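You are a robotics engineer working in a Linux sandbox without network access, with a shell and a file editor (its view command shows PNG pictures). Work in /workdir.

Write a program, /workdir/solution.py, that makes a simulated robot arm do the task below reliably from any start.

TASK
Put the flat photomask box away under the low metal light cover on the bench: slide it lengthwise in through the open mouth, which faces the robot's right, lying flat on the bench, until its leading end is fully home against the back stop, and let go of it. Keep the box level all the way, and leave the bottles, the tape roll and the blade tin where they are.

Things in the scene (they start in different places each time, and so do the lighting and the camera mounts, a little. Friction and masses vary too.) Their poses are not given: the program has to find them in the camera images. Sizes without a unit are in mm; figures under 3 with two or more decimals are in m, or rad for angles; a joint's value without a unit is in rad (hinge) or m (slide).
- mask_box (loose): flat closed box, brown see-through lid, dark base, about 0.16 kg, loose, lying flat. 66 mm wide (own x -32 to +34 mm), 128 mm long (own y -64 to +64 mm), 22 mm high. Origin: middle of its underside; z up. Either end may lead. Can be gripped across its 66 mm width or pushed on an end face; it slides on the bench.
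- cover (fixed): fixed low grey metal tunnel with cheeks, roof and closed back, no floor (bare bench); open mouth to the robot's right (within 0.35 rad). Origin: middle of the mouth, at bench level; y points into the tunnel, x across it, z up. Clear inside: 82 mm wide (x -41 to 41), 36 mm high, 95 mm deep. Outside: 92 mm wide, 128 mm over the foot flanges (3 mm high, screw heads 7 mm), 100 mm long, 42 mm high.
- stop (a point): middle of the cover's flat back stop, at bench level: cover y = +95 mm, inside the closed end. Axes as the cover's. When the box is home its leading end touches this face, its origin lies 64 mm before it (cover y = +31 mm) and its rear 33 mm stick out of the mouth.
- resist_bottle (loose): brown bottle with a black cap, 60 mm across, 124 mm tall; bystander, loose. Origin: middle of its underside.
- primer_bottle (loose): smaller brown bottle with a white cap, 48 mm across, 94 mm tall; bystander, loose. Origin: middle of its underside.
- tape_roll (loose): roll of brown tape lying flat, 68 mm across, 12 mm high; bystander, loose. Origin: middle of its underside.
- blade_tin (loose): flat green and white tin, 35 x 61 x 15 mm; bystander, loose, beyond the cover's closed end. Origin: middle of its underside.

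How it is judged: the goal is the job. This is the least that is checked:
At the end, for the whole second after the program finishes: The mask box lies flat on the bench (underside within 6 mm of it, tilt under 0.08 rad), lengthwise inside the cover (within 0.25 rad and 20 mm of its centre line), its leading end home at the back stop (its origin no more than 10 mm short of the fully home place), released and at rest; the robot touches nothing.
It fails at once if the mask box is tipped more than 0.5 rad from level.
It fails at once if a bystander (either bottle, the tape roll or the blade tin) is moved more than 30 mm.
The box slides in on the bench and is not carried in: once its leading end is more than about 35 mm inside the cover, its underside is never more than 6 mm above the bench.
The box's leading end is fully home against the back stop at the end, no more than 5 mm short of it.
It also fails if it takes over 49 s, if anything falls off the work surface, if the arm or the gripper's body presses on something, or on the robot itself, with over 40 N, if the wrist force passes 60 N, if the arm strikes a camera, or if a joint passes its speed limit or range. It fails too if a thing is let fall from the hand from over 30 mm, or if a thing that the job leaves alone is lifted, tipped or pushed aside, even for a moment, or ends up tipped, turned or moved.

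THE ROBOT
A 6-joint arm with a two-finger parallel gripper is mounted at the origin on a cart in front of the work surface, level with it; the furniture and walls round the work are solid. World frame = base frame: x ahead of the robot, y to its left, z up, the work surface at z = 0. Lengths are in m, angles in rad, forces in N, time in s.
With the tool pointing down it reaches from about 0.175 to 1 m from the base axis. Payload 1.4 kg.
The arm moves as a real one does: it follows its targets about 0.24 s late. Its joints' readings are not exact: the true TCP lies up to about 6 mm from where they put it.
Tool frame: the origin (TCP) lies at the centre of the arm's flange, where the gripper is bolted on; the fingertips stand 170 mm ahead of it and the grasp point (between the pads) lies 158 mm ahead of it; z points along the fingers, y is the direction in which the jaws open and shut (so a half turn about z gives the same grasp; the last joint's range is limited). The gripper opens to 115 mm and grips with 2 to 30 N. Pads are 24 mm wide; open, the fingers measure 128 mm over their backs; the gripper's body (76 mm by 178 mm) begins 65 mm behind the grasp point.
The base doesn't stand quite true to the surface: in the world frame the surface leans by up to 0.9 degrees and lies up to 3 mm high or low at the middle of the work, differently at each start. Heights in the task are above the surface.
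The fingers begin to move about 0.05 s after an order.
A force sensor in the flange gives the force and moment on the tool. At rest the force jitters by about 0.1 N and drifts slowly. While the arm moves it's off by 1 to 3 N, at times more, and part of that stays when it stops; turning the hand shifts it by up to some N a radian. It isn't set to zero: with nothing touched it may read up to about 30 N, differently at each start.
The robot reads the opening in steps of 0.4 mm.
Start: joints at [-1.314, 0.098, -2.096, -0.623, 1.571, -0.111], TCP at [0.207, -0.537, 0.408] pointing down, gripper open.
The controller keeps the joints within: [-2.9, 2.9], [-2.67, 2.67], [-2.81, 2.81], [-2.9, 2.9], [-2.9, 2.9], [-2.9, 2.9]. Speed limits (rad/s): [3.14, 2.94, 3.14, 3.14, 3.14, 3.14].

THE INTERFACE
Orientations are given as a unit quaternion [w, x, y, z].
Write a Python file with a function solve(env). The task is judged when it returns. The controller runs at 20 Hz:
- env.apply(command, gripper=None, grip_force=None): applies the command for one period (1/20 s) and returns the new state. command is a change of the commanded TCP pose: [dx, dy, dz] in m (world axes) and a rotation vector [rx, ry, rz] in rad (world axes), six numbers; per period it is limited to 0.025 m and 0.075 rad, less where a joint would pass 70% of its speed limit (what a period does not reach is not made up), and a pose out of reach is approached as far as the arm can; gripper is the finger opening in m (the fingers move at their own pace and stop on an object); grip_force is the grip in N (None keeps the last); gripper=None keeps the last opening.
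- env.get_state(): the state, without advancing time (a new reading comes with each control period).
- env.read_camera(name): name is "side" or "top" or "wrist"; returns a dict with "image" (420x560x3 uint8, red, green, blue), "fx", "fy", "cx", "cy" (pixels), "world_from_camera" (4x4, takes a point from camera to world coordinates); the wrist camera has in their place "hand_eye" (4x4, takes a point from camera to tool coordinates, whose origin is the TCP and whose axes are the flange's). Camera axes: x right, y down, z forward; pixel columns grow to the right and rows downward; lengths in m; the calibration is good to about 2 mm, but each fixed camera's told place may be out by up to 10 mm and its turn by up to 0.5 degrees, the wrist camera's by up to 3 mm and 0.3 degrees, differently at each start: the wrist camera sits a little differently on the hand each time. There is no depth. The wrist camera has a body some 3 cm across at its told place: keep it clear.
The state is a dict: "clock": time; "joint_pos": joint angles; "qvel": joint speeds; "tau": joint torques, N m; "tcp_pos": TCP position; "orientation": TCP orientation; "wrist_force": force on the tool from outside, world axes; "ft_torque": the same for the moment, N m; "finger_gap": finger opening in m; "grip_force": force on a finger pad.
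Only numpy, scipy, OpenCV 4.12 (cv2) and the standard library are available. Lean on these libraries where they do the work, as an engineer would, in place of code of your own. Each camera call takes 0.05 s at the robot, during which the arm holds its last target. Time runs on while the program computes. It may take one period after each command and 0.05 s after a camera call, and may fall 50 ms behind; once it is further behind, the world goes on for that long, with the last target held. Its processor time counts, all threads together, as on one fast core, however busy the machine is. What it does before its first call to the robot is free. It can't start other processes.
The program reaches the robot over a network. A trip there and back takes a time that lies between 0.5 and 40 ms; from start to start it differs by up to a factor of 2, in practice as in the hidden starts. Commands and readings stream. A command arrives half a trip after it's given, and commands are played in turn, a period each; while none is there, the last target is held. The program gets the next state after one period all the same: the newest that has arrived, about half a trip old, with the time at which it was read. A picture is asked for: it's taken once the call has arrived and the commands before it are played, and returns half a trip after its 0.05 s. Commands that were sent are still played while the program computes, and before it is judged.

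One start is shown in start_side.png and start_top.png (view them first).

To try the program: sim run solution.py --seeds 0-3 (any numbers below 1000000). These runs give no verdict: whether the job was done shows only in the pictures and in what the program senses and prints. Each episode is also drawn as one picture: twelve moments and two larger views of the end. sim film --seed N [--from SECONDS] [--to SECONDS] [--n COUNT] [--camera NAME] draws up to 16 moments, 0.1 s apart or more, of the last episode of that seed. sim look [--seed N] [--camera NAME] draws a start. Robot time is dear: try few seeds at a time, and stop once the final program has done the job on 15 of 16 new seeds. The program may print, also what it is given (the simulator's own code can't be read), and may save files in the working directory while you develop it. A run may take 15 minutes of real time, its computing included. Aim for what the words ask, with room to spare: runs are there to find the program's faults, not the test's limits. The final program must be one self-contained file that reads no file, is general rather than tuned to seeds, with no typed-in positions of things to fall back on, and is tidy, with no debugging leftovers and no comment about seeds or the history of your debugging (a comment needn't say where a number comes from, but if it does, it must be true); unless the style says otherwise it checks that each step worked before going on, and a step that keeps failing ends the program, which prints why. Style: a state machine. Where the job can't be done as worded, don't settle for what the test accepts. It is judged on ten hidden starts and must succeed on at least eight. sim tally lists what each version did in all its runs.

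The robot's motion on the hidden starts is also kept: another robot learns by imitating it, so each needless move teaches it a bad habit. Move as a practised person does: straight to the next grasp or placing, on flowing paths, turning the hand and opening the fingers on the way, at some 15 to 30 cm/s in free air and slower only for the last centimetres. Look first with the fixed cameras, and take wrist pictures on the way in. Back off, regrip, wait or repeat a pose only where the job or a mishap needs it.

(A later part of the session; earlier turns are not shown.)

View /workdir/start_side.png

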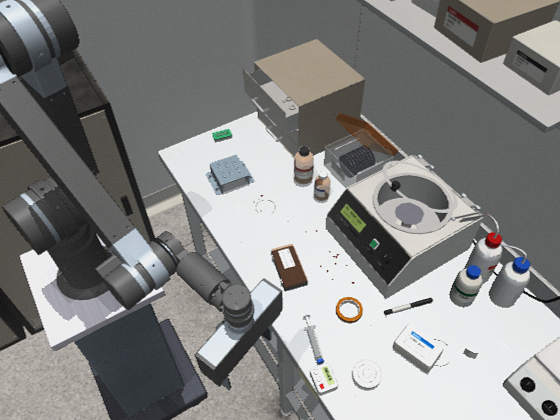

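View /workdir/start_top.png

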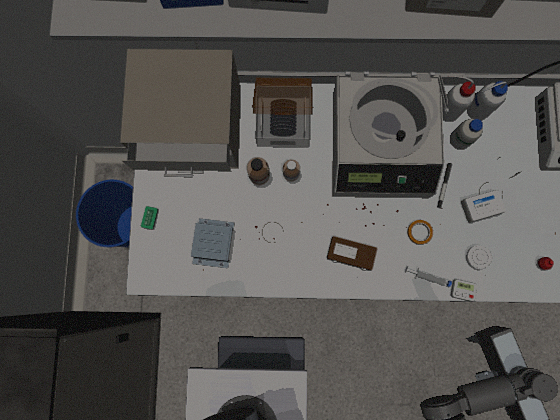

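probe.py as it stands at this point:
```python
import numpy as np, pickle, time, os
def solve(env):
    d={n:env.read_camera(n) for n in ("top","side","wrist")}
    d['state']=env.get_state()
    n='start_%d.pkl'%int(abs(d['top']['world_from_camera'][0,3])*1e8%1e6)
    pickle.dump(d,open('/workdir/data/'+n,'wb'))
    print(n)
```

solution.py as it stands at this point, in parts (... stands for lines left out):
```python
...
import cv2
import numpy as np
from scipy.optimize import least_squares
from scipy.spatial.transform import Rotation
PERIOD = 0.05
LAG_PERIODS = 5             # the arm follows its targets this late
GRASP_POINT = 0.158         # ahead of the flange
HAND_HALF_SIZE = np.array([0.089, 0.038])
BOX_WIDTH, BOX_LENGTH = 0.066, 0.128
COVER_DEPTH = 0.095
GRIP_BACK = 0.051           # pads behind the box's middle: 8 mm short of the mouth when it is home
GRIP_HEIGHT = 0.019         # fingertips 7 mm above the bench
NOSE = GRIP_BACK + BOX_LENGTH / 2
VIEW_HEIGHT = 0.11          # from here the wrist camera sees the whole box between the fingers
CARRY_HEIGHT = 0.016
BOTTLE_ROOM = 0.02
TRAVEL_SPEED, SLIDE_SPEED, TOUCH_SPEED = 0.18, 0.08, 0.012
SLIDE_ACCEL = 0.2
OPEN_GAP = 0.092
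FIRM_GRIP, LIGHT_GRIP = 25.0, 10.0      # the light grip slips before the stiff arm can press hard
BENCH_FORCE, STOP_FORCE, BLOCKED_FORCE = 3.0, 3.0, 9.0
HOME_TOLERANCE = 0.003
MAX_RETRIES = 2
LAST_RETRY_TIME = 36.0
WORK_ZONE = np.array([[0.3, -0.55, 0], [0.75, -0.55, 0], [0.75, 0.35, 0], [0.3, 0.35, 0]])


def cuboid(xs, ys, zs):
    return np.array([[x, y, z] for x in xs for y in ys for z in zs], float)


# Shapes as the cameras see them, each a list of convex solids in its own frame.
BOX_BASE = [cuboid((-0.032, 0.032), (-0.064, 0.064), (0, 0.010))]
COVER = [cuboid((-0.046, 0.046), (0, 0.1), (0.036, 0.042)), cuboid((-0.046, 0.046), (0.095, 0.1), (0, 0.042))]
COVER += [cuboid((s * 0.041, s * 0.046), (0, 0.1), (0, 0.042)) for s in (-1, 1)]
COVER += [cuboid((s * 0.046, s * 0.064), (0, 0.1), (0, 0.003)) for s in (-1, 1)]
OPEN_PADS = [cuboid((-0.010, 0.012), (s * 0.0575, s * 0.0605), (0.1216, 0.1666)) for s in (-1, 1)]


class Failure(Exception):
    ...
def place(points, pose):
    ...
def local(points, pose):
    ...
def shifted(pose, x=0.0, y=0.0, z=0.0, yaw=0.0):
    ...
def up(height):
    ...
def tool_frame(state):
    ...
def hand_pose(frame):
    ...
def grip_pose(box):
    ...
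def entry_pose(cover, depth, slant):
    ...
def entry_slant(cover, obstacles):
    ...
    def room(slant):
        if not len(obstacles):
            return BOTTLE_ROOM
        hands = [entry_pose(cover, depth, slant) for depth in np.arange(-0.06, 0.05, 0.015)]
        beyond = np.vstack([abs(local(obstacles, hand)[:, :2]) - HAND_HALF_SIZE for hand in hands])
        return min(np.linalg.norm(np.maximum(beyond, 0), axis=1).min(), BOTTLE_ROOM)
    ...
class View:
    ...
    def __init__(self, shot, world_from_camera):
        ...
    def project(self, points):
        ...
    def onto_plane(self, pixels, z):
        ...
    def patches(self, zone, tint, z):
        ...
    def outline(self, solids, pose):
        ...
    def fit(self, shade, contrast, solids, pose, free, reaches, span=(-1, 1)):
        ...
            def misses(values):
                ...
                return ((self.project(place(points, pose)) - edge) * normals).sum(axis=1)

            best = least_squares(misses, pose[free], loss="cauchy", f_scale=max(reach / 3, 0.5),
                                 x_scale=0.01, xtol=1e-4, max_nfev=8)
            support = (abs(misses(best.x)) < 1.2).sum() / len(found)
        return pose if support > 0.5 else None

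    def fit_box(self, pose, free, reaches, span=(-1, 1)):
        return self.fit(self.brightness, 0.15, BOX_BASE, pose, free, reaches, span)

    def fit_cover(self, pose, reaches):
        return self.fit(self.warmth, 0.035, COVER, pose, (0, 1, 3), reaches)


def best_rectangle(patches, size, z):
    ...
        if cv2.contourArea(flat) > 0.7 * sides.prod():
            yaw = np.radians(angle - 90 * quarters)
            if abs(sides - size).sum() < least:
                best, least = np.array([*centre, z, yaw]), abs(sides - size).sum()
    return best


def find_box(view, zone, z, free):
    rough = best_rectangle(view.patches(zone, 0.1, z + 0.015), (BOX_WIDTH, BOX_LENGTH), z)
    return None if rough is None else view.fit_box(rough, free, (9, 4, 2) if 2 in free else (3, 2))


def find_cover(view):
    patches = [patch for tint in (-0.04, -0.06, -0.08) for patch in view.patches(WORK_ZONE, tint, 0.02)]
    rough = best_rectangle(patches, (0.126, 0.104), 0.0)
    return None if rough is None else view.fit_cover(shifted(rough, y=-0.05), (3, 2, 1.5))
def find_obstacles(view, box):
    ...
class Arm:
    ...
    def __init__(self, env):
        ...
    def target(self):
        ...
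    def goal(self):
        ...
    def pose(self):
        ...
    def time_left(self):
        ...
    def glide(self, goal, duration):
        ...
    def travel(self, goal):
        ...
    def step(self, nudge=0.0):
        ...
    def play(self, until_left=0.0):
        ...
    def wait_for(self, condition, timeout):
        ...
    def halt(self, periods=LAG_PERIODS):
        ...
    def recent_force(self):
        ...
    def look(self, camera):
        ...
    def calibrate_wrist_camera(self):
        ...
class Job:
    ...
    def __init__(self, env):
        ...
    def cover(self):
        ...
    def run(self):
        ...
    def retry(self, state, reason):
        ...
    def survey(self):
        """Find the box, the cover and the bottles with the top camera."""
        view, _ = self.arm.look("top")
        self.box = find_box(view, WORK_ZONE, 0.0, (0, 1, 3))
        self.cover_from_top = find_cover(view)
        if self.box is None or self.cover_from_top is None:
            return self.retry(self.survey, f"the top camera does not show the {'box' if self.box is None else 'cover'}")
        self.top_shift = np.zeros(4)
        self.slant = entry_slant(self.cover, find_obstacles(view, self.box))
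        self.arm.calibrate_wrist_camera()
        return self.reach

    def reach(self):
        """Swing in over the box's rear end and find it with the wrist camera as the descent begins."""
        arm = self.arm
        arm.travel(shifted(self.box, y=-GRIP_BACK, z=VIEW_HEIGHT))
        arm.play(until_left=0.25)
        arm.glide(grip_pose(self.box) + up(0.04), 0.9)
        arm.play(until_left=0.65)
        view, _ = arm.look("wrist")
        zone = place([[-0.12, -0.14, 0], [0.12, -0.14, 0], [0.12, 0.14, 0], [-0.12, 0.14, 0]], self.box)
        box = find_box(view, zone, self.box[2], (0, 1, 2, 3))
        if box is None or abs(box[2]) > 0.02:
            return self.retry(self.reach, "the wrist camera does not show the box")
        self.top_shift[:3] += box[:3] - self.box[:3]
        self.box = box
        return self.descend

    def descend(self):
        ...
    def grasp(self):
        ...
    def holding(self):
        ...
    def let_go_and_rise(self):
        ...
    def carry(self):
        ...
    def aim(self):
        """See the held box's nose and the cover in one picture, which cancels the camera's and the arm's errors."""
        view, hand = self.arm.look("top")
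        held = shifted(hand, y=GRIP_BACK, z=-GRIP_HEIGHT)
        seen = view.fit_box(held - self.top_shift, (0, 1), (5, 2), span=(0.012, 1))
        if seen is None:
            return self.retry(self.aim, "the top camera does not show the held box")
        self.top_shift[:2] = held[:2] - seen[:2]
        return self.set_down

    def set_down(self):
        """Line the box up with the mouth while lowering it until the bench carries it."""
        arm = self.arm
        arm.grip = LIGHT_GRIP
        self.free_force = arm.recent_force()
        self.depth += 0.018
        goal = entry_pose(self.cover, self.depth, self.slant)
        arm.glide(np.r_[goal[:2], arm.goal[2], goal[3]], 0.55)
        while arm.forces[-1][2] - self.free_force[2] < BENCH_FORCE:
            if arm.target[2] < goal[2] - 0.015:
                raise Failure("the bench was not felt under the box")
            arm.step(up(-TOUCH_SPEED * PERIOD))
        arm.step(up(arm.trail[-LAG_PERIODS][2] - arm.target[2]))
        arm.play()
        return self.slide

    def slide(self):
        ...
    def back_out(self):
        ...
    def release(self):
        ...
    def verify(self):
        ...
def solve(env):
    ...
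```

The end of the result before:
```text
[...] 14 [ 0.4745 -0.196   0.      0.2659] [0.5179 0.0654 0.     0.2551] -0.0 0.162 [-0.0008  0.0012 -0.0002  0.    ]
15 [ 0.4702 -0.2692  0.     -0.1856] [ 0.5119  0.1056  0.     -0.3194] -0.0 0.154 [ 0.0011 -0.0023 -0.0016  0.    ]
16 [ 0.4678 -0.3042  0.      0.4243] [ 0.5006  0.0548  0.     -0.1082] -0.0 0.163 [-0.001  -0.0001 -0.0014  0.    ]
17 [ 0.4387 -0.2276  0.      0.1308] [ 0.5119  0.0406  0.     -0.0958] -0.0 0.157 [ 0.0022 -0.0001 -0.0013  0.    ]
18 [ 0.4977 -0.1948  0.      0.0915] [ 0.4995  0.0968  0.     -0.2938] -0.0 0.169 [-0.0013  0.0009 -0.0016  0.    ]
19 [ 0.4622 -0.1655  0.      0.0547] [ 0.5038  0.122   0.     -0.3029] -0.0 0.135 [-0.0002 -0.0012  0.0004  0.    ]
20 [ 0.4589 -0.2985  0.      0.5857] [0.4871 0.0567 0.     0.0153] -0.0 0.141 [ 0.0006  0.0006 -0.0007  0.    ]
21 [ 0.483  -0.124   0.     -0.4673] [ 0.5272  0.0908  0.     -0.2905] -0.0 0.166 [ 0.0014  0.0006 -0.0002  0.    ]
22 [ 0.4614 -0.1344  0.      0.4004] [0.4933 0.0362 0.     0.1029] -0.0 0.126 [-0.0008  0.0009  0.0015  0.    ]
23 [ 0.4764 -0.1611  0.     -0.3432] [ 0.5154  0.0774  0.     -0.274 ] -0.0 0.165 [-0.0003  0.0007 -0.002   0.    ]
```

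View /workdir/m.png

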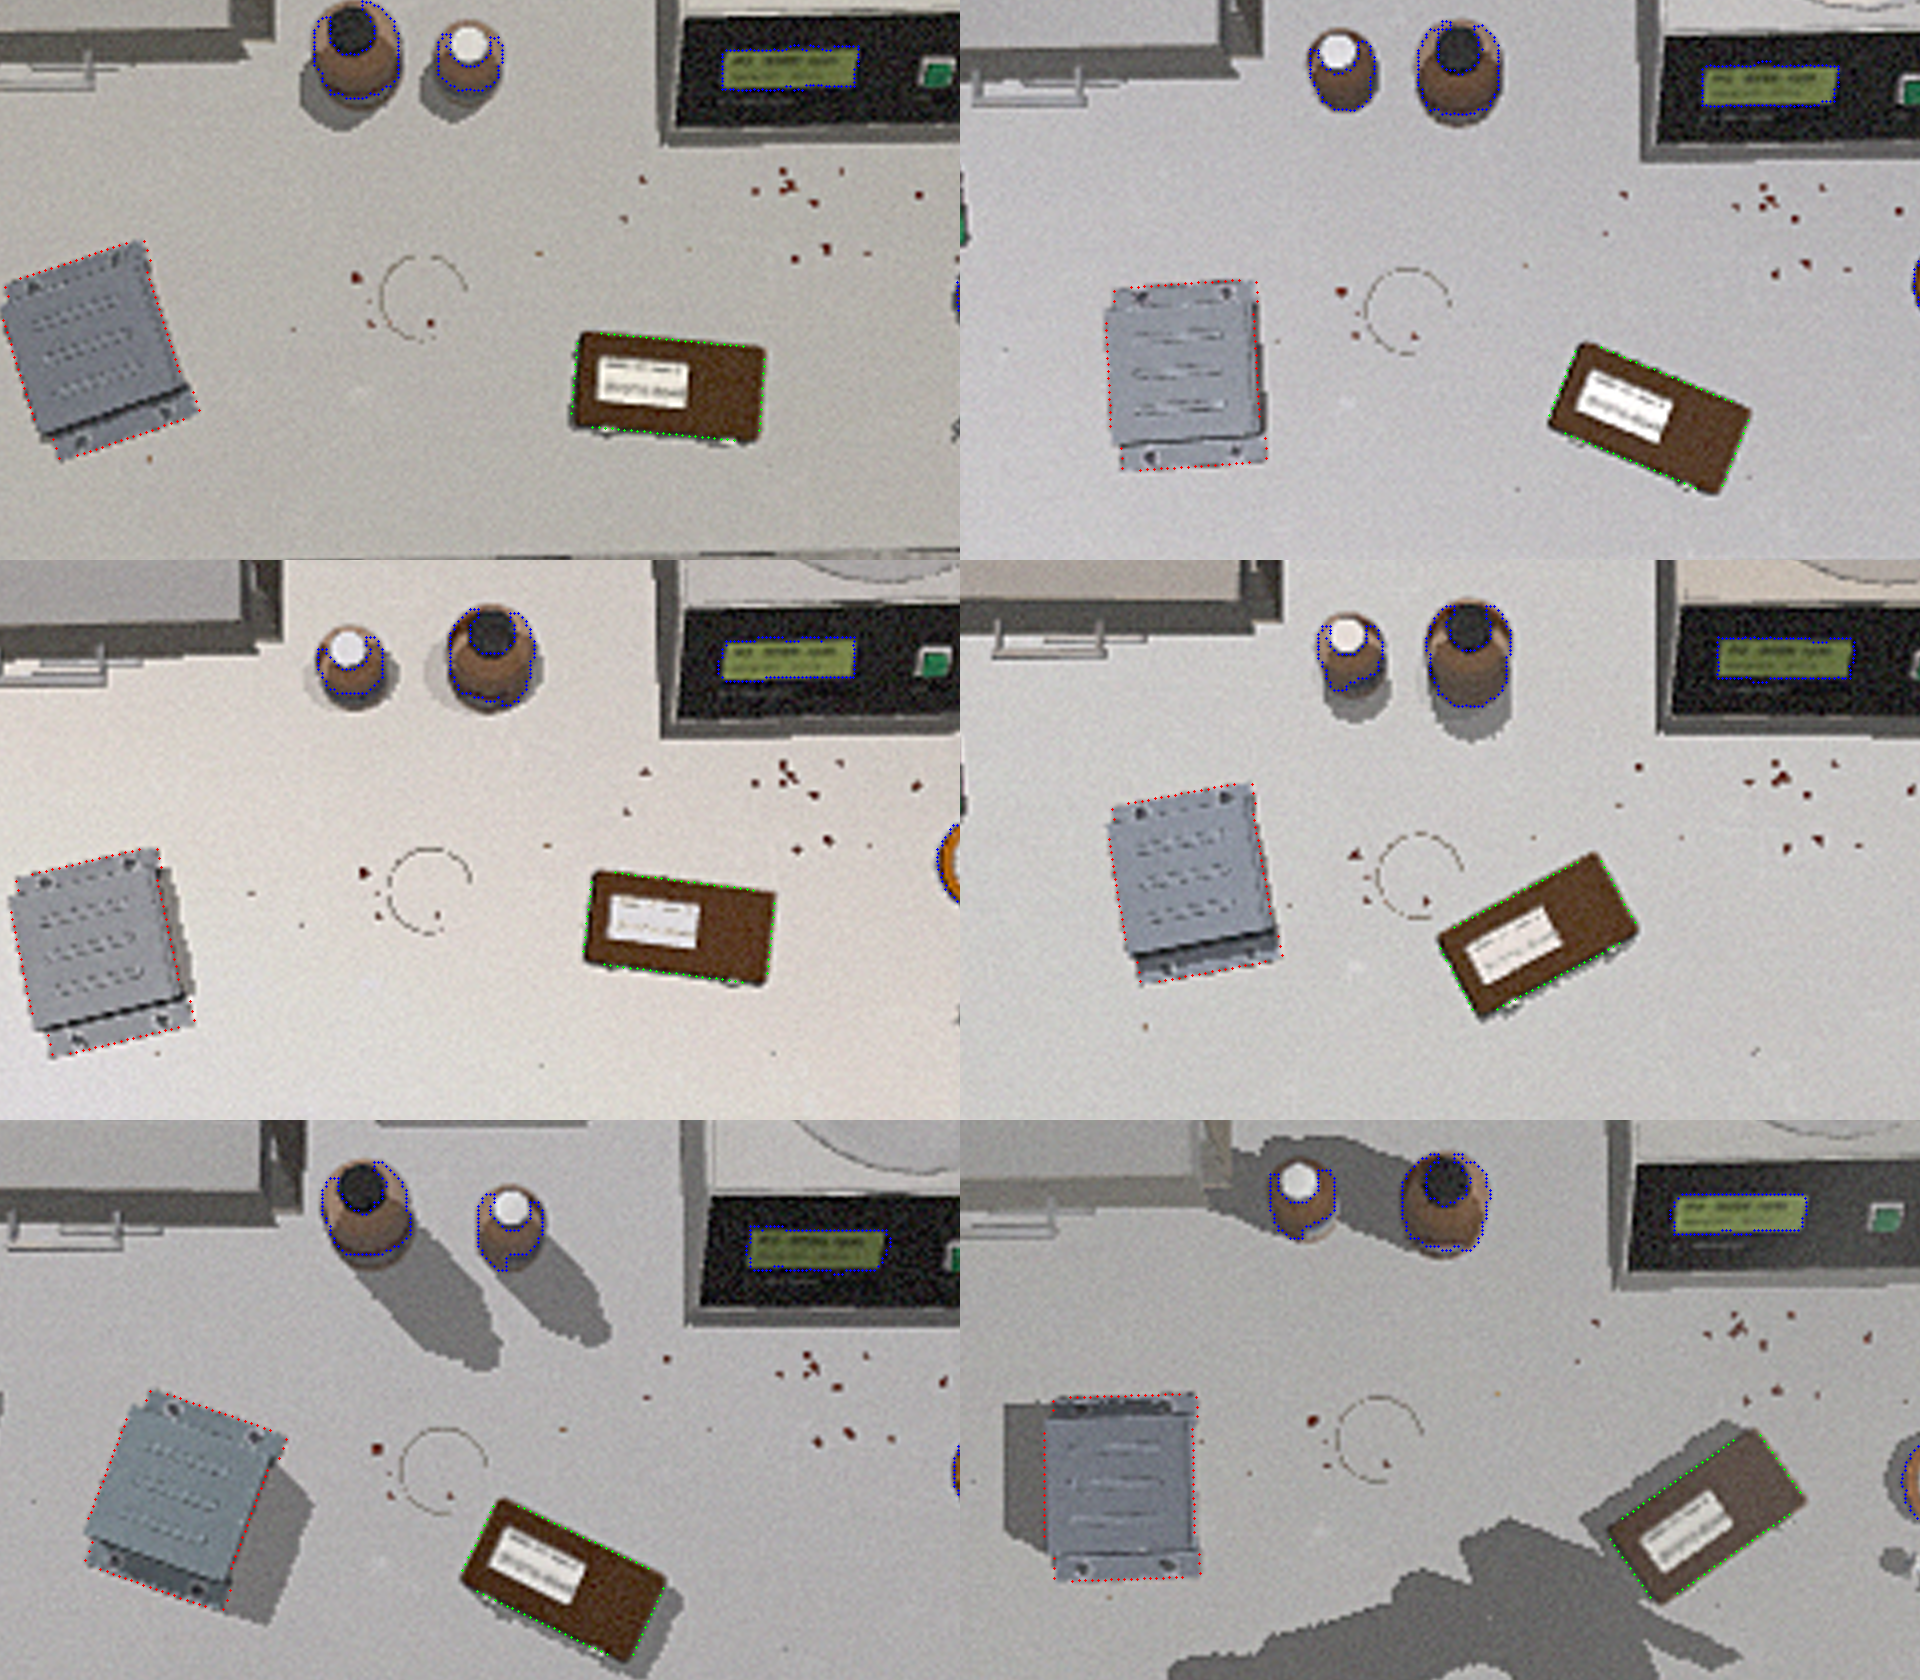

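```bash
cd /workdir; python3 - <<'E'
s=open('solution.py').read()
s=s.replace('''BOX_BASE = [''','''BOX = [cuboid((-0.032, 0.032), (-0.064, 0.064), (0, 0.022))]
BOX_BASE = [''')
s=s.replace('''    def fit_box(self, pose, free, reaches, span=(-1, 1)):
        return self.fit(self.brightness, 0.15, BOX_BASE, pose, free, reaches, span)
''','''    def fit_lid(self, pose, free, reaches, span=(-1, 1)):
        """From afar the box is a brown patch."""
        return self.fit(-self.warmth, 0.06, BOX, pose, free, reaches, span)

    def fit_base(self, pose, free, reaches, span=(-1, 1)):
        """From near by its crisp edges are the dark base's, seen through the lid."""
        return self.fit(self.brightness, 0.15, BOX_BASE, pose, free, reaches, span)
''')
s=s.replace('''def find_box(view, zone, z, free):
    rough = best_rectangle(view.patches(zone, 0.1, z + 0.015), (BOX_WIDTH, BOX_LENGTH), z)
    return None if rough is None else view.fit_box(rough, free, (9, 4, 2) if 2 in free else (3, 2))
''','''def find_box(view):
    rough = best_rectangle(view.patches(WORK_ZONE, 0.1, 0.015), (BOX_WIDTH, BOX_LENGTH), 0.0)
    return None if rough is None else view.fit_lid(rough, (0, 1, 3), (3, 2))


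def find_box_near(view, guess):
    """The box's pose, with its height, from a wrist picture that shows all of it."""
    zone = place([[-0.12, -0.14, 0], [0.12, -0.14, 0], [0.12, 0.14, 0], [-0.12, 0.14, 0]], guess)
    rough = best_rectangle(view.patches(zone, 0.1, guess[2] + 0.015), (BOX_WIDTH, BOX_LENGTH), guess[2])
    return None if rough is None else view.fit_base(rough, (0, 1, 2, 3), (9, 4, 2))
''')
s=s.replace("find_box(view, WORK_ZONE, 0.0, (0, 1, 3))","find_box(view)")
s=s.replace('''        zone = place([[-0.12, -0.14, 0], [0.12, -0.14, 0], [0.12, 0.14, 0], [-0.12, 0.14, 0]], self.box)
        box = find_box(view, zone, self.box[2], (0, 1, 2, 3))''','''        box = find_box_near(view, self.box)''')
s=s.replace("view.fit_box(held","view.fit_lid(held").replace(".fit_box(",".fit_base(")
s=s.replace("np.arange(-0.06, 0.05, 0.015)","np.arange(-0.045, 0.05, 0.015)")
open('solution.py','w').write(s)
E
cat > tail.py <<'E'

import pickle
np.set_printoptions(precision=4,suppress=True,linewidth=200)
def solve(env):
    LOG=[];SH=[];cur=['']
    class Env:
        def get_state(s): return env.get_state()
        def apply(s,*a):
            r=env.apply(*a); LOG.append((cur[0],job.arm.target+np.array(a[0])[[0,1,2,5]],r)); return r
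        def read_camera(s,n):
            a=env.get_state(); c=env.read_camera(n); SH.append((n,cur[0],c,a,env.get_state())); return c
    job=Job(Env()); INFO=[]
    of=View.fit
    def fit(self,*a,**k):
        r=of(self,*a,**k); INFO.append((len(SH)-1,a[2],r,self.axes,self.origin)); 
        if cur[0]!='survey' or r is None: print('   fit',cur[0],r)
        return r
    View.fit=fit
    st=job.survey; line=[]
    try:
        while st:
            cur[0]=st.__name__; line.append('%s %.2f'%(cur[0],env.get_state()['clock'])); st=st()
    except Failure as e: print('stopped',e)
    View.fit=of
    print(*line,sep=', '); print('shift',job.top_shift,'slant',job.slant,'cam',job.arm.camera_shift,'depth',job.depth)
    n='run_%d.pkl'%int(abs(SH[0][2]['world_from_camera'][0,3])*1e8%1e6)
    pickle.dump((LOG,SH,INFO,job.cover,job.box,getattr(job,'free_force',None)),open('/workdir/data/'+n,'wb')); print(n)
E
cat > dev.sh <<'E'
cat solution.py tail.py > dev.py; sim run dev.py --seeds $1 | tee out.txt
grep -E "^seed [0-9]+:|pkl" out.txt | awk '/^seed/{s=$2; gsub(":","",s)} /pkl/{print "mv data/"$1" data/r"s".pkl"}' | sh
E
cat > show.py <<'E'
import sys,pickle
from solution import *
np.set_printoptions(precision=1,suppress=True,linewidth=200)
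LOG,SH,INFO,cov,box,ff=pickle.load(open(f'data/r{sys.argv[1]}.pkl','rb'))
for n,t,s in LOG:
    if n in sys.argv[2:]:
        h=hand_pose(tool_frame(s)); f=local(s['wrist_force']-ff+cov[:3],cov)
        ref=box if n in('reach','descend','grasp') else cov
        print('%-8s %.2f'%(n,s['clock']),local(shifted(t,y=NOSE)[:3],ref)*1e3,local(shifted(h,y=NOSE)[:3],ref)*1e3,f,round(s['finger_gap']*1e3,1),round(s['grip_force'],1))
E
sh dev.sh 9; python3 show.py 9 descend grasp carry set_down slide release
```

```text
seed 9: ran (10.91 s)
  peaks (forces smoothed over 0.04 s; joint_speed as a share of its limit): {'wrist_N': 12.78, 'joint_speed': 0.33}
  printed:
       fit reach [ 0.4802 -0.148   0.0008  0.5029]
       fit descend [ 0.4809 -0.1488  0.0046  0.5092]
       fit aim [ 0.5281 -0.0654  0.0157  0.0856]
       fit verify [0.5258 0.0444 0.0008 0.1976]
       fit verify [0.5228 0.0764 0.0008 0.1976]
    the box lies -0.9 mm short of the stop and +3.4 mm off the centre line
    survey 0.00, reach 0.10, descend 2.90, grasp 4.00, carry 4.30, aim 5.45, set_down 5.51, slide 6.21, release 8.61, verify 9.46
    shift [-0.0061 -0.0048  0.0008  0.    ] slant -0.2 cam [-0.0006 -0.0017  0.0004] depth 0.0972051064282167
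    run_483769.pkl
seed 9 drawn, picture: /workdir/pics/film_28_9.png
1 run
descend  2.95 [11.8 66.2 91.9] [  7.1  63.4 104.7] [1.  1.5 2.4] 115.0 0.0
descend  3.00 [10.9 66.1 87.2] [  8.6  64.2 102. ] [0.4 1.5 1.7] 111.6 0.0
descend  3.05 [ 9.5 66.  81.8] [ 9.5 64.6 99.4] [0.2 0.8 2.4] 105.2 0.0
descend  3.10 [ 7.9 65.8 75.8] [10.1 64.7 96.8] [-0.1  1.9  2.1] 98.0 0.0
descend  3.15 [ 6.2 65.6 69.6] [10.5 64.3 93.9] [0.1 1.8 2. ] 94.2 0.0
descend  3.20 [ 4.4 65.5 63.1] [10.5 64.1 90.2] [1.2 1.3 2.7] 92.7 0.0
descend  3.25 [ 2.8 65.3 56.6] [ 9.8 64.1 85.4] [0.7 1.5 2.3] 92.4 0.0
descend  3.30 [ 1.5 65.1 50.2] [ 8.6 64.3 79.7] [1.1 1.4 3. ] 92.0 0.0
descend  3.35 [ 0.5 65.1 44.2] [ 7.  64.5 73.5] [0.  0.9 3.6] 92.0 0.0
descend  3.40 [ 0.2 65.  38.6] [ 5.4 64.7 67.1] [0.4 0.8 2.1] 92.0 0.0
descend  3.45 [ 0.2 65.  33.6] [ 4.  64.7 60.8] [-0.5  1.7  1.6] 92.0 0.0
descend  3.50 [ 0.2 65.  29.5] [ 2.8 64.7 54.6] [-0.3  1.4  2.5] 92.0 0.0
descend  3.55 [ 0.2 65.  26.3] [ 1.9 64.7 48.6] [0.  0.6 1.3] 92.0 0.0
descend  3.60 [ 0.2 65.  23.7] [ 1.2 64.8 43. ] [0.2 1.6 2.5] 92.0 0.0
descend  3.65 [ 0.2 65.  21.3] [ 0.5 65.  37.8] [0.5 2.2 1.8] 92.0 0.0
descend  3.75 [ 0.2 64.9 19.6] [-0.2 65.4 29.7] [-0.4  1.2  1.4] 92.0 0.0
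descend  3.80 [ 0.2 64.8 18.6] [-0.2 65.3 27. ] [0.3 1.2 1.5] 92.0 0.0
descend  3.85 [ 0.1 64.5 18.2] [-0.2 65.  25.1] [0.1 1.1 1.8] 92.0 0.0
descend  3.90 [ 0.1 64.3 18.3] [-0.  64.6 23.7] [0.2 1.4 1.8] 92.0 0.0
descend  3.95 [ 0.  64.1 18.7] [ 0.1 64.2 22.7] [0.2 1.4 1.8] 92.0 0.0
descend  4.00 [-0. 64. 19.] [ 0.1 63.9 21.8] [0.7 1.9 1.9] 92.0 0.0
grasp    4.05 [-0. 64. 19.] [ 0.1 63.7 21.3] [0.3 2.2 1.8] 92.0 0.0
grasp    4.10 [-0. 64. 19.] [ 0.  63.5 21. ] [0.4 1.7 1.8] 88.6 0.0
grasp    4.15 [-0. 64. 19.] [ 0.  63.3 21. ] [0.6 2.2 2.1] 82.2 0.0
grasp    4.20 [-0. 64. 19.] [ 0.1 63.2 21. ] [0.3 1.9 1.6] 74.6 0.0
grasp    4.25 [-0. 64. 19.] [ 0.1 63.1 21. ] [0.1 1.6 2. ] 67.1 0.0
grasp    4.30 [-0. 64. 19.] [ 0.  63.1 21. ] [-0.5  2.7  4.1] 65.6 25.0
carry    4.35 [-104.1 -121.6   23.7] [-103.7 -122.6   24.8] [-0.3  2.8  4.9] 65.6 25.0
carry    4.40 [-104.1 -121.6   25.9] [-103.7 -122.6   24.8] [-0.8  3.3  5.1] 65.6 25.0
carry    4.45 [-104.1 -121.6   29.1] [-103.7 -122.6   24.8] [-0.7  2.9  5.3] 65.6 25.0
carry    4.50 [-104.1 -121.6   32.5] [-103.8 -122.5   24.8] [0.6 1.4 2. ] 65.6 25.0
carry    4.55 [-104.1 -121.6   35.6] [-104.2 -122.3   25. ] [0.6 1.9 0.4] 65.6 25.0
carry    4.60 [-103.2 -120.7   37.9] [-104.5 -122.1   26.2] [ 0.2  1.8 -0.8] 65.6 25.0
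carry    4.65 [-100.7 -118.2   38.6] [-104.4 -122.1   28.6] [ 0.6  1.6 -0.7] 65.6 25.0
carry    4.70 [ -96.8 -114.2   38.5] [-104.1 -122.2   31.6] [ 0.4  1.  -0.7] 65.6 25.0
carry    4.75 [ -91.6 -109.1   38.3] [-103.1 -122.1   34.7] [ 0.3  0.8 -0.5] 65.6 25.0
carry    4.80 [ -85.4 -103.1   38.1] [-101.2 -121.    37.2] [ 0.   0.6 -0.3] 65.6 25.0
carry    4.85 [-78.4 -96.5  37.8] [ -98.5 -118.8   38.9] [-0.   0.9 -0.5] 65.6 25.0
carry    4.90 [-70.7 -89.4  37.5] [ -95.  -115.4   39.7] [0.6 1.2 0.2] 65.6 25.0
carry    4.95 [-62.5 -82.2  37.2] [ -90.7 -111.    39.9] [-0.4  0.8  0.1] 65.6 25.0
carry    5.00 [-54.2 -75.   36.9] [ -85.4 -105.8   39.8] [ 0.   0.3 -0.7] 65.6 25.0
carry    5.05 [-45.8 -67.9  36.6] [-79.4 -99.8  39.5] [-0.2  0.  -1.2] 65.6 25.0
carry    5.10 [-37.6 -61.3  36. ] [-72.6 -93.4  39.3] [0.2 0.5 0. ] 65.6 25.0
carry    5.15 [-29.9 -55.2  35. ] [-65.4 -86.7  39.1] [-0.6  0.1  0.2] 65.6 25.0
carry    5.20 [-22.7 -49.7  33.6] [-57.6 -80.1  39.1] [-0.8  0.3  0.6] 65.6 25.0
carry    5.25 [-16.5 -45.   32.1] [-49.8 -73.5  39.1] [-0.2 -0.9  0.1] 65.6 25.0
carry    5.30 [-11.2 -41.2  30.6] [-42.2 -67.1  38.5] [ 0.7 -0.4 -1.5] 65.6 25.0
carry    5.35 [ -7.2 -38.3  29.2] [-35.1 -60.9  37.6] [ 0.2  0.6 -0.6] 65.6 25.0
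carry    5.40 [ -4.7 -36.5  28. ] [-28.5 -55.3  36.3] [ 0.3 -0.6 -0. ] 65.6 25.0
carry    5.45 [ -3.8 -35.8  27.3] [-22.6 -50.4  35. ] [ 0.3  0.6 -0.5] 65.6 25.0
set_down 5.56 [ -3.7 -35.4  26.4] [-12.9 -42.8  32.1] [-0.5 -0.1 -0.4] 66.0 10.0
set_down 5.61 [ -3.5 -34.2  25.8] [-10.2 -40.6  31. ] [-0.8 -0.4 -0.1] 66.0 10.0
set_down 5.66 [ -3.1 -32.3  25.2] [ -8.2 -39.2  30.3] [-1.8 -0.9  1.2] 66.0 10.0
set_down 5.71 [ -2.7 -30.1  24.6] [ -6.5 -38.1  29.8] [-1.2 -2.   1.9] 66.0 10.0
set_down 5.76 [ -2.2 -27.5  24. ] [ -5.2 -37.1  29.2] [-1.  -1.2  2.3] 66.0 10.0
set_down 5.81 [ -1.6 -24.9  23.4] [ -4.2 -35.8  28.5] [-1.5 -1.1  2. ] 66.0 10.0
set_down 5.86 [ -1.1 -22.4  22.8] [ -3.3 -34.1  27.8] [-1.3 -1.1  1.5] 66.0 10.0
set_down 5.91 [ -0.7 -20.1  22.2] [ -2.5 -32.2  27.2] [-1.5 -1.   1.8] 66.0 10.0
set_down 5.96 [ -0.3 -18.3  21.6] [ -1.7 -30.   26.5] [-1.  -1.2  1.7] 66.0 10.0
set_down 6.01 [ -0.1 -17.   21. ] [ -1.2 -27.6  25.7] [-0.4 -1.   1.7] 66.0 10.0
set_down 6.06 [ -0.  -16.6  20.4] [ -0.9 -25.1  24.9] [-0.6 -1.2  1.8] 66.0 10.0
set_down 6.11 [ -0.  -16.6  19.8] [ -0.7 -22.9  24.2] [-1.  -1.2  2.1] 66.0 10.0
set_down 6.16 [ -0.  -16.6  19.2] [ -0.1 -21.6  24. ] [-2.8 -2.9  9.6] 66.0 10.0
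set_down 6.21 [ -0.  -16.6  21.6] [  0.6 -20.8  24. ] [-2.7 -2.9 11.6] 66.0 10.0
slide    6.26 [ -0.  -16.1  21.7] [  1.1 -20.3  23.9] [-3.4 -3.1 14.7] 66.0 10.1
slide    6.31 [  0.  -15.1  21.9] [  1.4 -19.9  23.9] [-2.6 -3.5 13.3] 66.0 10.1
slide    6.36 [  0.  -13.6  22. ] [  1.6 -19.5  23.9] [-2.5 -3.6 12.7] 66.0 10.1
slide    6.41 [  0.  -11.6  22.2] [  1.7 -19.1  23.9] [-1.7 -3.2  9.7] 66.0 10.0
slide    6.46 [-0.  -9.1 22.3] [  1.8 -18.2  23.9] [-0.7 -3.4  8.7] 66.0 10.0
slide    6.51 [-0.  -6.1 22.4] [  1.8 -17.   23.9] [ 0.3 -2.3  7.7] 66.0 10.0
slide    6.56 [-0.  -2.6 22.4] [  1.6 -15.5  23.9] [-0.3 -2.   6.9] 66.0 10.0
slide    6.61 [ 0.1  1.4 22.5] [  1.5 -13.5  23.8] [-0.5 -2.4  6.5] 66.0 10.0
slide    6.66 [ 0.5  5.4 22.5] [  1.4 -11.1  23.8] [-0.8 -1.8  6.3] 66.0 10.0
slide    6.71 [ 0.8  9.4 22.6] [ 1.3 -8.2 23.8] [-0.4 -2.4  6.2] 66.0 10.0
slide    6.76 [ 1.1 13.4 22.6] [ 1.  -4.9 23.8] [-0.6 -2.7  6.3] 66.0 10.0
slide    6.81 [ 1.3 17.4 22.7] [ 0.9 -1.2 23.8] [-1.2 -2.4  6.7] 66.0 10.0
slide    6.86 [ 1.5 21.4 22.7] [ 0.9  2.7 23.8] [-0.9 -2.   5.1] 66.0 10.0
slide    6.91 [ 1.7 25.4 22.8] [ 1.1  6.7 23.8] [-0.9 -2.2  5.3] 66.0 10.0
slide    6.96 [ 1.8 29.4 22.8] [ 1.2 10.7 23.8] [-1.2 -2.8  6.2] 66.0 10.0
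slide    7.01 [ 1.9 33.4 22.9] [ 1.2 14.7 23.8] [-1.6 -1.8  6.5] 66.0 10.0
slide    7.06 [ 1.9 37.4 22.9] [ 1.2 18.8 23.8] [-0.8 -2.5  6.5] 66.0 10.0
slide    7.11 [ 1.9 41.4 23. ] [ 1.3 22.8 23.7] [-0.5 -2.6  4.8] 66.0 10.0
slide    7.16 [ 1.8 45.4 23. ] [ 1.4 26.8 23.7] [-0.7 -2.7  4.9] 66.0 10.0
slide    7.21 [ 1.7 49.4 23. ] [ 1.4 30.9 23.7] [-0.5 -2.2  4.4] 66.0 10.0
slide    7.26 [ 1.5 53.4 23. ] [ 1.3 34.9 23.7] [-1.2 -1.5  3. ] 66.0 10.0
slide    7.31 [ 1.3 57.4 23. ] [ 1.2 38.9 23.7] [-1.4 -1.8  2.6] 66.0 10.0
slide    7.36 [ 1.1 61.4 23. ] [ 1.1 43.  23.7] [-1.1 -1.9  1.8] 66.0 10.0
slide    7.41 [ 0.9 65.2 23. ] [ 1.  47.  23.7] [-0.8 -0.5  1.2] 66.0 10.0
slide    7.46 [ 0.6 68.8 23. ] [ 0.8 51.  23.8] [-0.7 -0.   1. ] 66.0 10.0
slide    7.51 [ 0.3 72.1 23. ] [ 0.8 54.9 23.9] [-1.2 -0.8  0.1] 66.0 10.0
slide    7.56 [ 0.  75.2 22.9] [ 0.7 58.7 24. ] [-1.4 -0.1  0.2] 66.0 10.0
slide    7.61 [-0.  77.9 22.9] [ 0.6 62.4 24.2] [-0.8  0.4  0.2] 66.0 10.0
slide    7.66 [ 0.  80.5 22.8] [ 0.5 65.9 24.3] [-1.2 -0.4  0.5] 66.0 10.0
slide    7.71 [ 0.  82.7 22.8] [ 0.4 69.2 24.3] [0.  0.5 0.2] 66.0 10.0
slide    7.76 [ 0.  84.7 22.8] [ 0.3 72.3 24.2] [-0.4  0.4 -0.2] 66.0 10.0
slide    7.81 [-0.  86.5 22.7] [ 0.4 75.1 24.2] [-0.4 -0.1 -0.5] 66.0 10.0
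slide    7.86 [-0.  87.9 22.7] [ 0.6 77.6 24.2] [-0.  -0.  -1.3] 66.0 10.0
slide    7.91 [ 0.  89.1 22.6] [ 0.6 79.9 24.2] [-0.5  0.1 -0.7] 66.0 10.0
slide    7.96 [ 0.  90.  22.5] [ 0.5 82.  24.1] [0.1 0.3 0.6] 66.0 10.0
slide    8.01 [-0.  90.6 22.5] [ 0.3 83.9 23.9] [-0.3 -0.2  0.3] 66.0 10.0
slide    8.06 [-0.  91.2 22.5] [ 0.1 85.5 23.8] [-0.   0.1  0.5] 66.0 10.0
slide    8.11 [ 0.  91.8 22.4] [ 0.1 86.8 23.7] [-0.8 -0.1  0.5] 66.0 10.0
slide    8.16 [ 0.  92.4 22.4] [ 0.1 87.9 23.7] [-0.2 -0.2  0.7] 66.0 10.0
slide    8.21 [-0.  93.  22.3] [ 0.1 88.8 23.6] [-0.4 -0.5  0.9] 66.0 10.0
slide    8.26 [-0.  93.6 22.3] [ 0.1 89.6 23.6] [-0.1 -0.7  1.2] 66.0 10.0
slide    8.31 [ 0.  94.2 22.3] [ 0.1 90.3 23.6] [-0.5 -0.1  1.4] 66.0 10.0
slide    8.36 [ 0.  94.8 22.3] [ 0.1 91.  23.6] [-0.7 -0.2  0.7] 66.0 10.0
slide    8.41 [-0.  95.4 22.2] [ 0.1 91.6 23.5] [-0.8 -0.2  0.5] 66.0 10.0
slide    8.46 [-0.  96.  22.2] [ 0.1 92.3 23.5] [-0.4 -0.3  0.6] 66.0 10.0
slide    8.51 [ 0.  96.6 22.2] [ 0.1 92.8 23.5] [-0.1 -2.1  0.9] 66.0 10.0
slide    8.56 [ 0.  97.2 22.1] [ 0.1 92.9 23.6] [-0.6 -4.9  1. ] 66.0 10.0
slide    8.61 [-0.  95.4 22.2] [ 0.2 92.9 23.6] [-1.1 -7.4  1.1] 66.0 10.0
release  8.66 [-0.  95.4 22.2] [ 0.2 92.9 23.7] [-1.  -8.7  1.2] 66.0 10.0
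release  8.71 [-0.  95.4 22.2] [ 0.5 94.5 23.6] [-0.5  0.6  1.9] 69.4 0.0
release  8.76 [-0.  95.4 22.2] [ 0.3 94.8 23.5] [-0.5  0.5  1.7] 75.8 0.0
release  8.81 [-0.  95.3 23.6] [ 0.1 95.  23.4] [-0.   0.3  2.1] 82.9 0.0
release  8.86 [-0.  94.9 27.3] [ 0.1 95.  23.4] [ 0.1 -0.   1.8] 89.0 0.0
release  8.91 [-0.  94.2 33. ] [ 0.  95.1 23.5] [ 0.3 -0.1  2.2] 90.9 0.0
release  8.96 [-0.  93.4 40.3] [-0.3 95.1 23.9] [-0.5  0.4  1. ] 91.6 0.0
release  9.01 [-0.  92.5 48.8] [-0.7 95.2 25.4] [-0.5  0.4  0.5] 92.0 0.0
release  9.06 [-0.  91.5 58. ] [-1.  95.  28.4] [-0.9  0.4  0. ] 92.0 0.0
release  9.11 [-0.  90.4 67.7] [-1.1 94.5 33.3] [-1.5 -0.1  0.5] 92.0 0.0
release  9.16 [-0.  89.3 77.4] [-0.8 93.7 39.8] [0.1 1.5 1. ] 92.0 0.0
release  9.21 [-0.  88.3 86.7] [-0.5 92.8 47.5] [-0.2  0.6  1.8] 92.0 0.0
release  9.26 [-0.  87.4 95.2] [-0.1 91.8 56.1] [-0.8 -0.1  1.1] 92.0 0.0
release  9.31 [ -0.   86.6 102.5] [ 0.2 90.8 65.1] [-1.   0.4  0.3] 92.0 0.0
release  9.36 [ -0.   86.  108.2] [ 0.5 89.8 74.3] [0.1 0.8 0.6] 92.0 0.0
release  9.41 [ -0.   85.6 111.9] [ 0.5 88.8 83.1] [-0.5  0.5  1. ] 92.0 0.0
release  9.46 [ -0.   85.4 113.2] [ 0.4 88.  91.3] [-1.1 -0.1  1. ] 92.0 0.0
```

View /workdir/pics/film_28_9.png

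```bash
cd /workdir; python3 show.py 9 reach | awk 'NR%3==0'; cat > ov.py <<'E'
import sys,pickle
from solution import *
rows=[]
for sd in sys.argv[1:]:
    LOG,SH,INFO,cov,box,ff=pickle.load(open(f'data/r{sd}.pkl','rb'))
    t=[]
    for i,(n,st,c,a,e) in list(enumerate(SH))[2:6]:
        K=2 if n=='wrist' else 4
        im=cv2.resize((255*(c['image'][...,::-1]/255)**.7).astype('u1'),None,fx=K,fy=K,interpolation=cv2.INTER_CUBIC)
        v=View(c,np.eye(4)); mid=None
        for j,sol,r,ax,o in INFO:
            if j==i and r is not None:
                v.axes,v.origin=ax,o; P=v.project(place(v.outline(sol,r)[0],r)); mid=P.mean(0)
                for p in P: cv2.circle(im,tuple(((p+.5)*K).astype(int)),1,(0,255,0),-1)
        if n=='wrist': t.append(im[380:800,340:800])
        else:
            x,y=((mid if mid is not None else np.array([270,240]))*K).astype(int); t.append(im[y-210:y+210,x-330:x+130])
    t+=[t[0]*0]*(4-len(t)); rows.append(np.hstack(t))
cv2.imwrite('m.png',np.vstack(rows))
E
python3 ov.py 9
```

View /workdir/m.png

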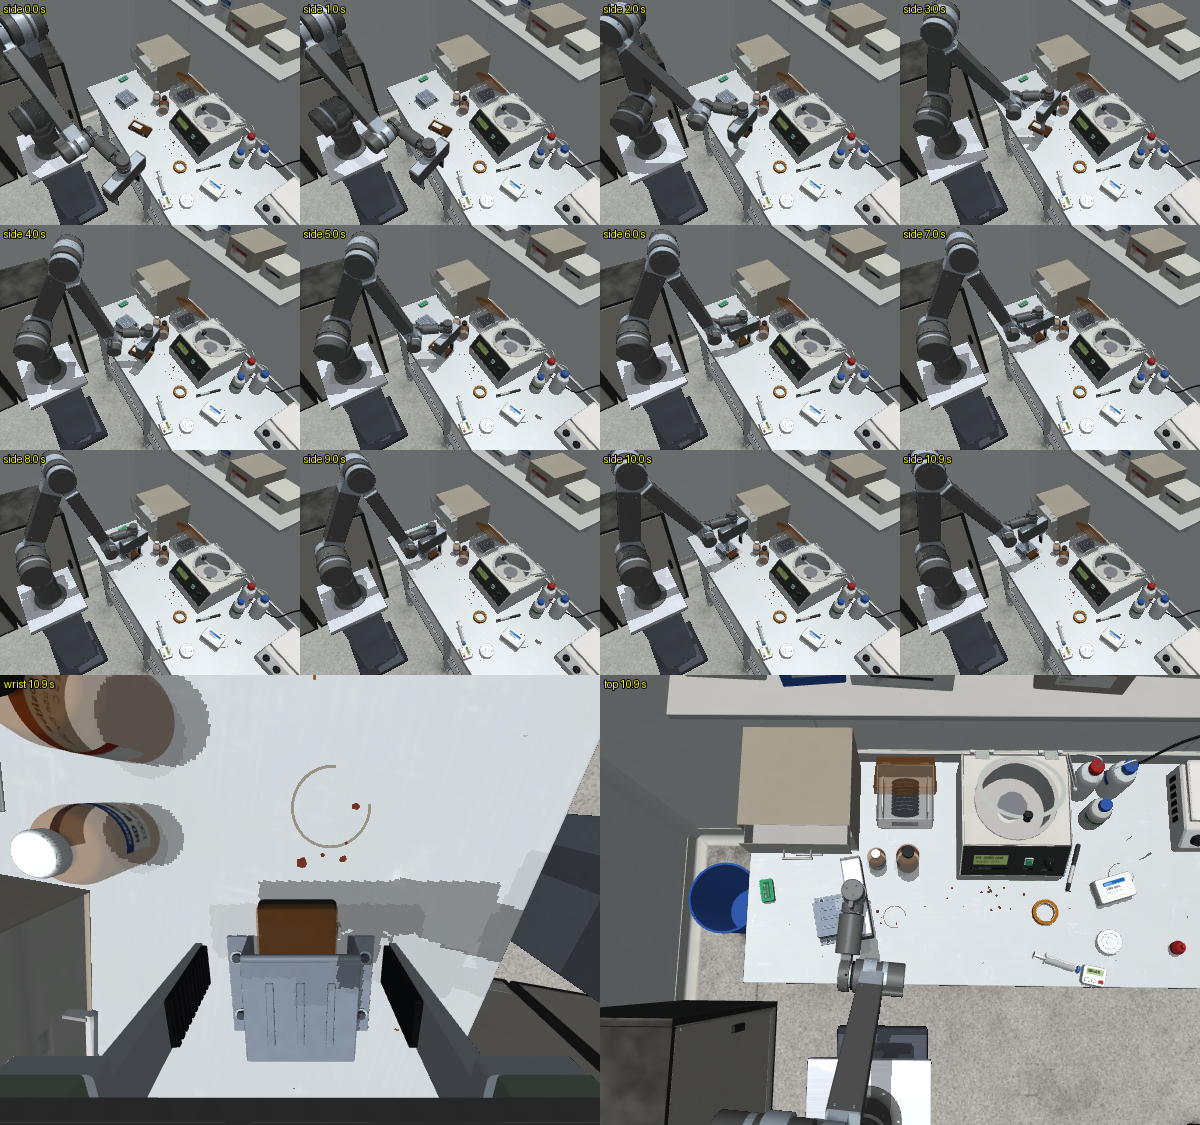

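```text
reach    0.25 [-408.3  -89.   243.3] [-412.   -90.3  244.5] [0.1 0.8 2. ] 115.0 0.0
reach    0.40 [-397.9  -85.1  239.9] [-410.1  -90.1  244.1] [-0.6  0.4  2.1] 115.0 0.0
reach    0.55 [-381.6  -79.1  234.6] [-402.4  -87.4  242. ] [0.1 0.8 2.4] 115.0 0.0
reach    0.70 [-360.2  -71.1  227.6] [-388.8  -82.5  237.9] [-0.6  1.1  2.9] 115.0 0.0
reach    0.85 [-334.5  -61.6  219.1] [-370.   -75.7  232. ] [0.6 1.2 2.5] 115.0 0.0
reach    1.00 [-305.4  -50.8  209.6] [-346.5  -67.1  224.3] [0.3 0.3 0.8] 115.0 0.0
reach    1.15 [-273.7  -39.1  199.2] [-319.3  -57.2  215.4] [0.5 0.1 1.7] 115.0 0.0
reach    1.30 [-240.2  -26.7  188.2] [-289.1  -46.1  205.7] [0.7 1.7 1.2] 115.0 0.0
reach    1.45 [-205.7  -13.9  176.9] [-256.7  -34.3  196.1] [-0.4  1.4  2.4] 115.0 0.0
reach    1.60 [-171.1   -1.1  165.5] [-222.9  -21.9  185.1] [-0.1 -0.4  1.8] 115.0 0.0
reach    1.75 [-137.2   11.4  154.4] [-188.6   -9.2  173.8] [ 0.4 -0.4  1.4] 115.0 0.0
reach    1.90 [-104.7   23.3  143.8] [-154.6    3.5  162.6] [0.7 1.  2.2] 115.0 0.0
reach    2.05 [-74.7  34.4 133.9] [-121.8   16.   151.6] [0.5 1.1 2.1] 115.0 0.0
reach    2.20 [-47.8  44.3 125.1] [-91.   28.2 140.7] [0.9 2.3 2.1] 115.0 0.0
reach    2.35 [-24.9  52.7 117.5] [-62.7  38.7 131.5] [0.5 0.6 2. ] 115.0 0.0
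reach    2.50 [ -6.8  59.3 111.6] [-37.9  48.  123.3] [0.5 0.8 2.5] 115.0 0.0
reach    2.65 [  5.7  63.9 107.1] [-17.5  55.4 116.5] [0.9 1.7 2.3] 115.0 0.0
reach    2.80 [11.7 66.1 99.1] [ -2.1  60.3 111.2] [0.9 1.2 2.8] 115.0 0.0
```

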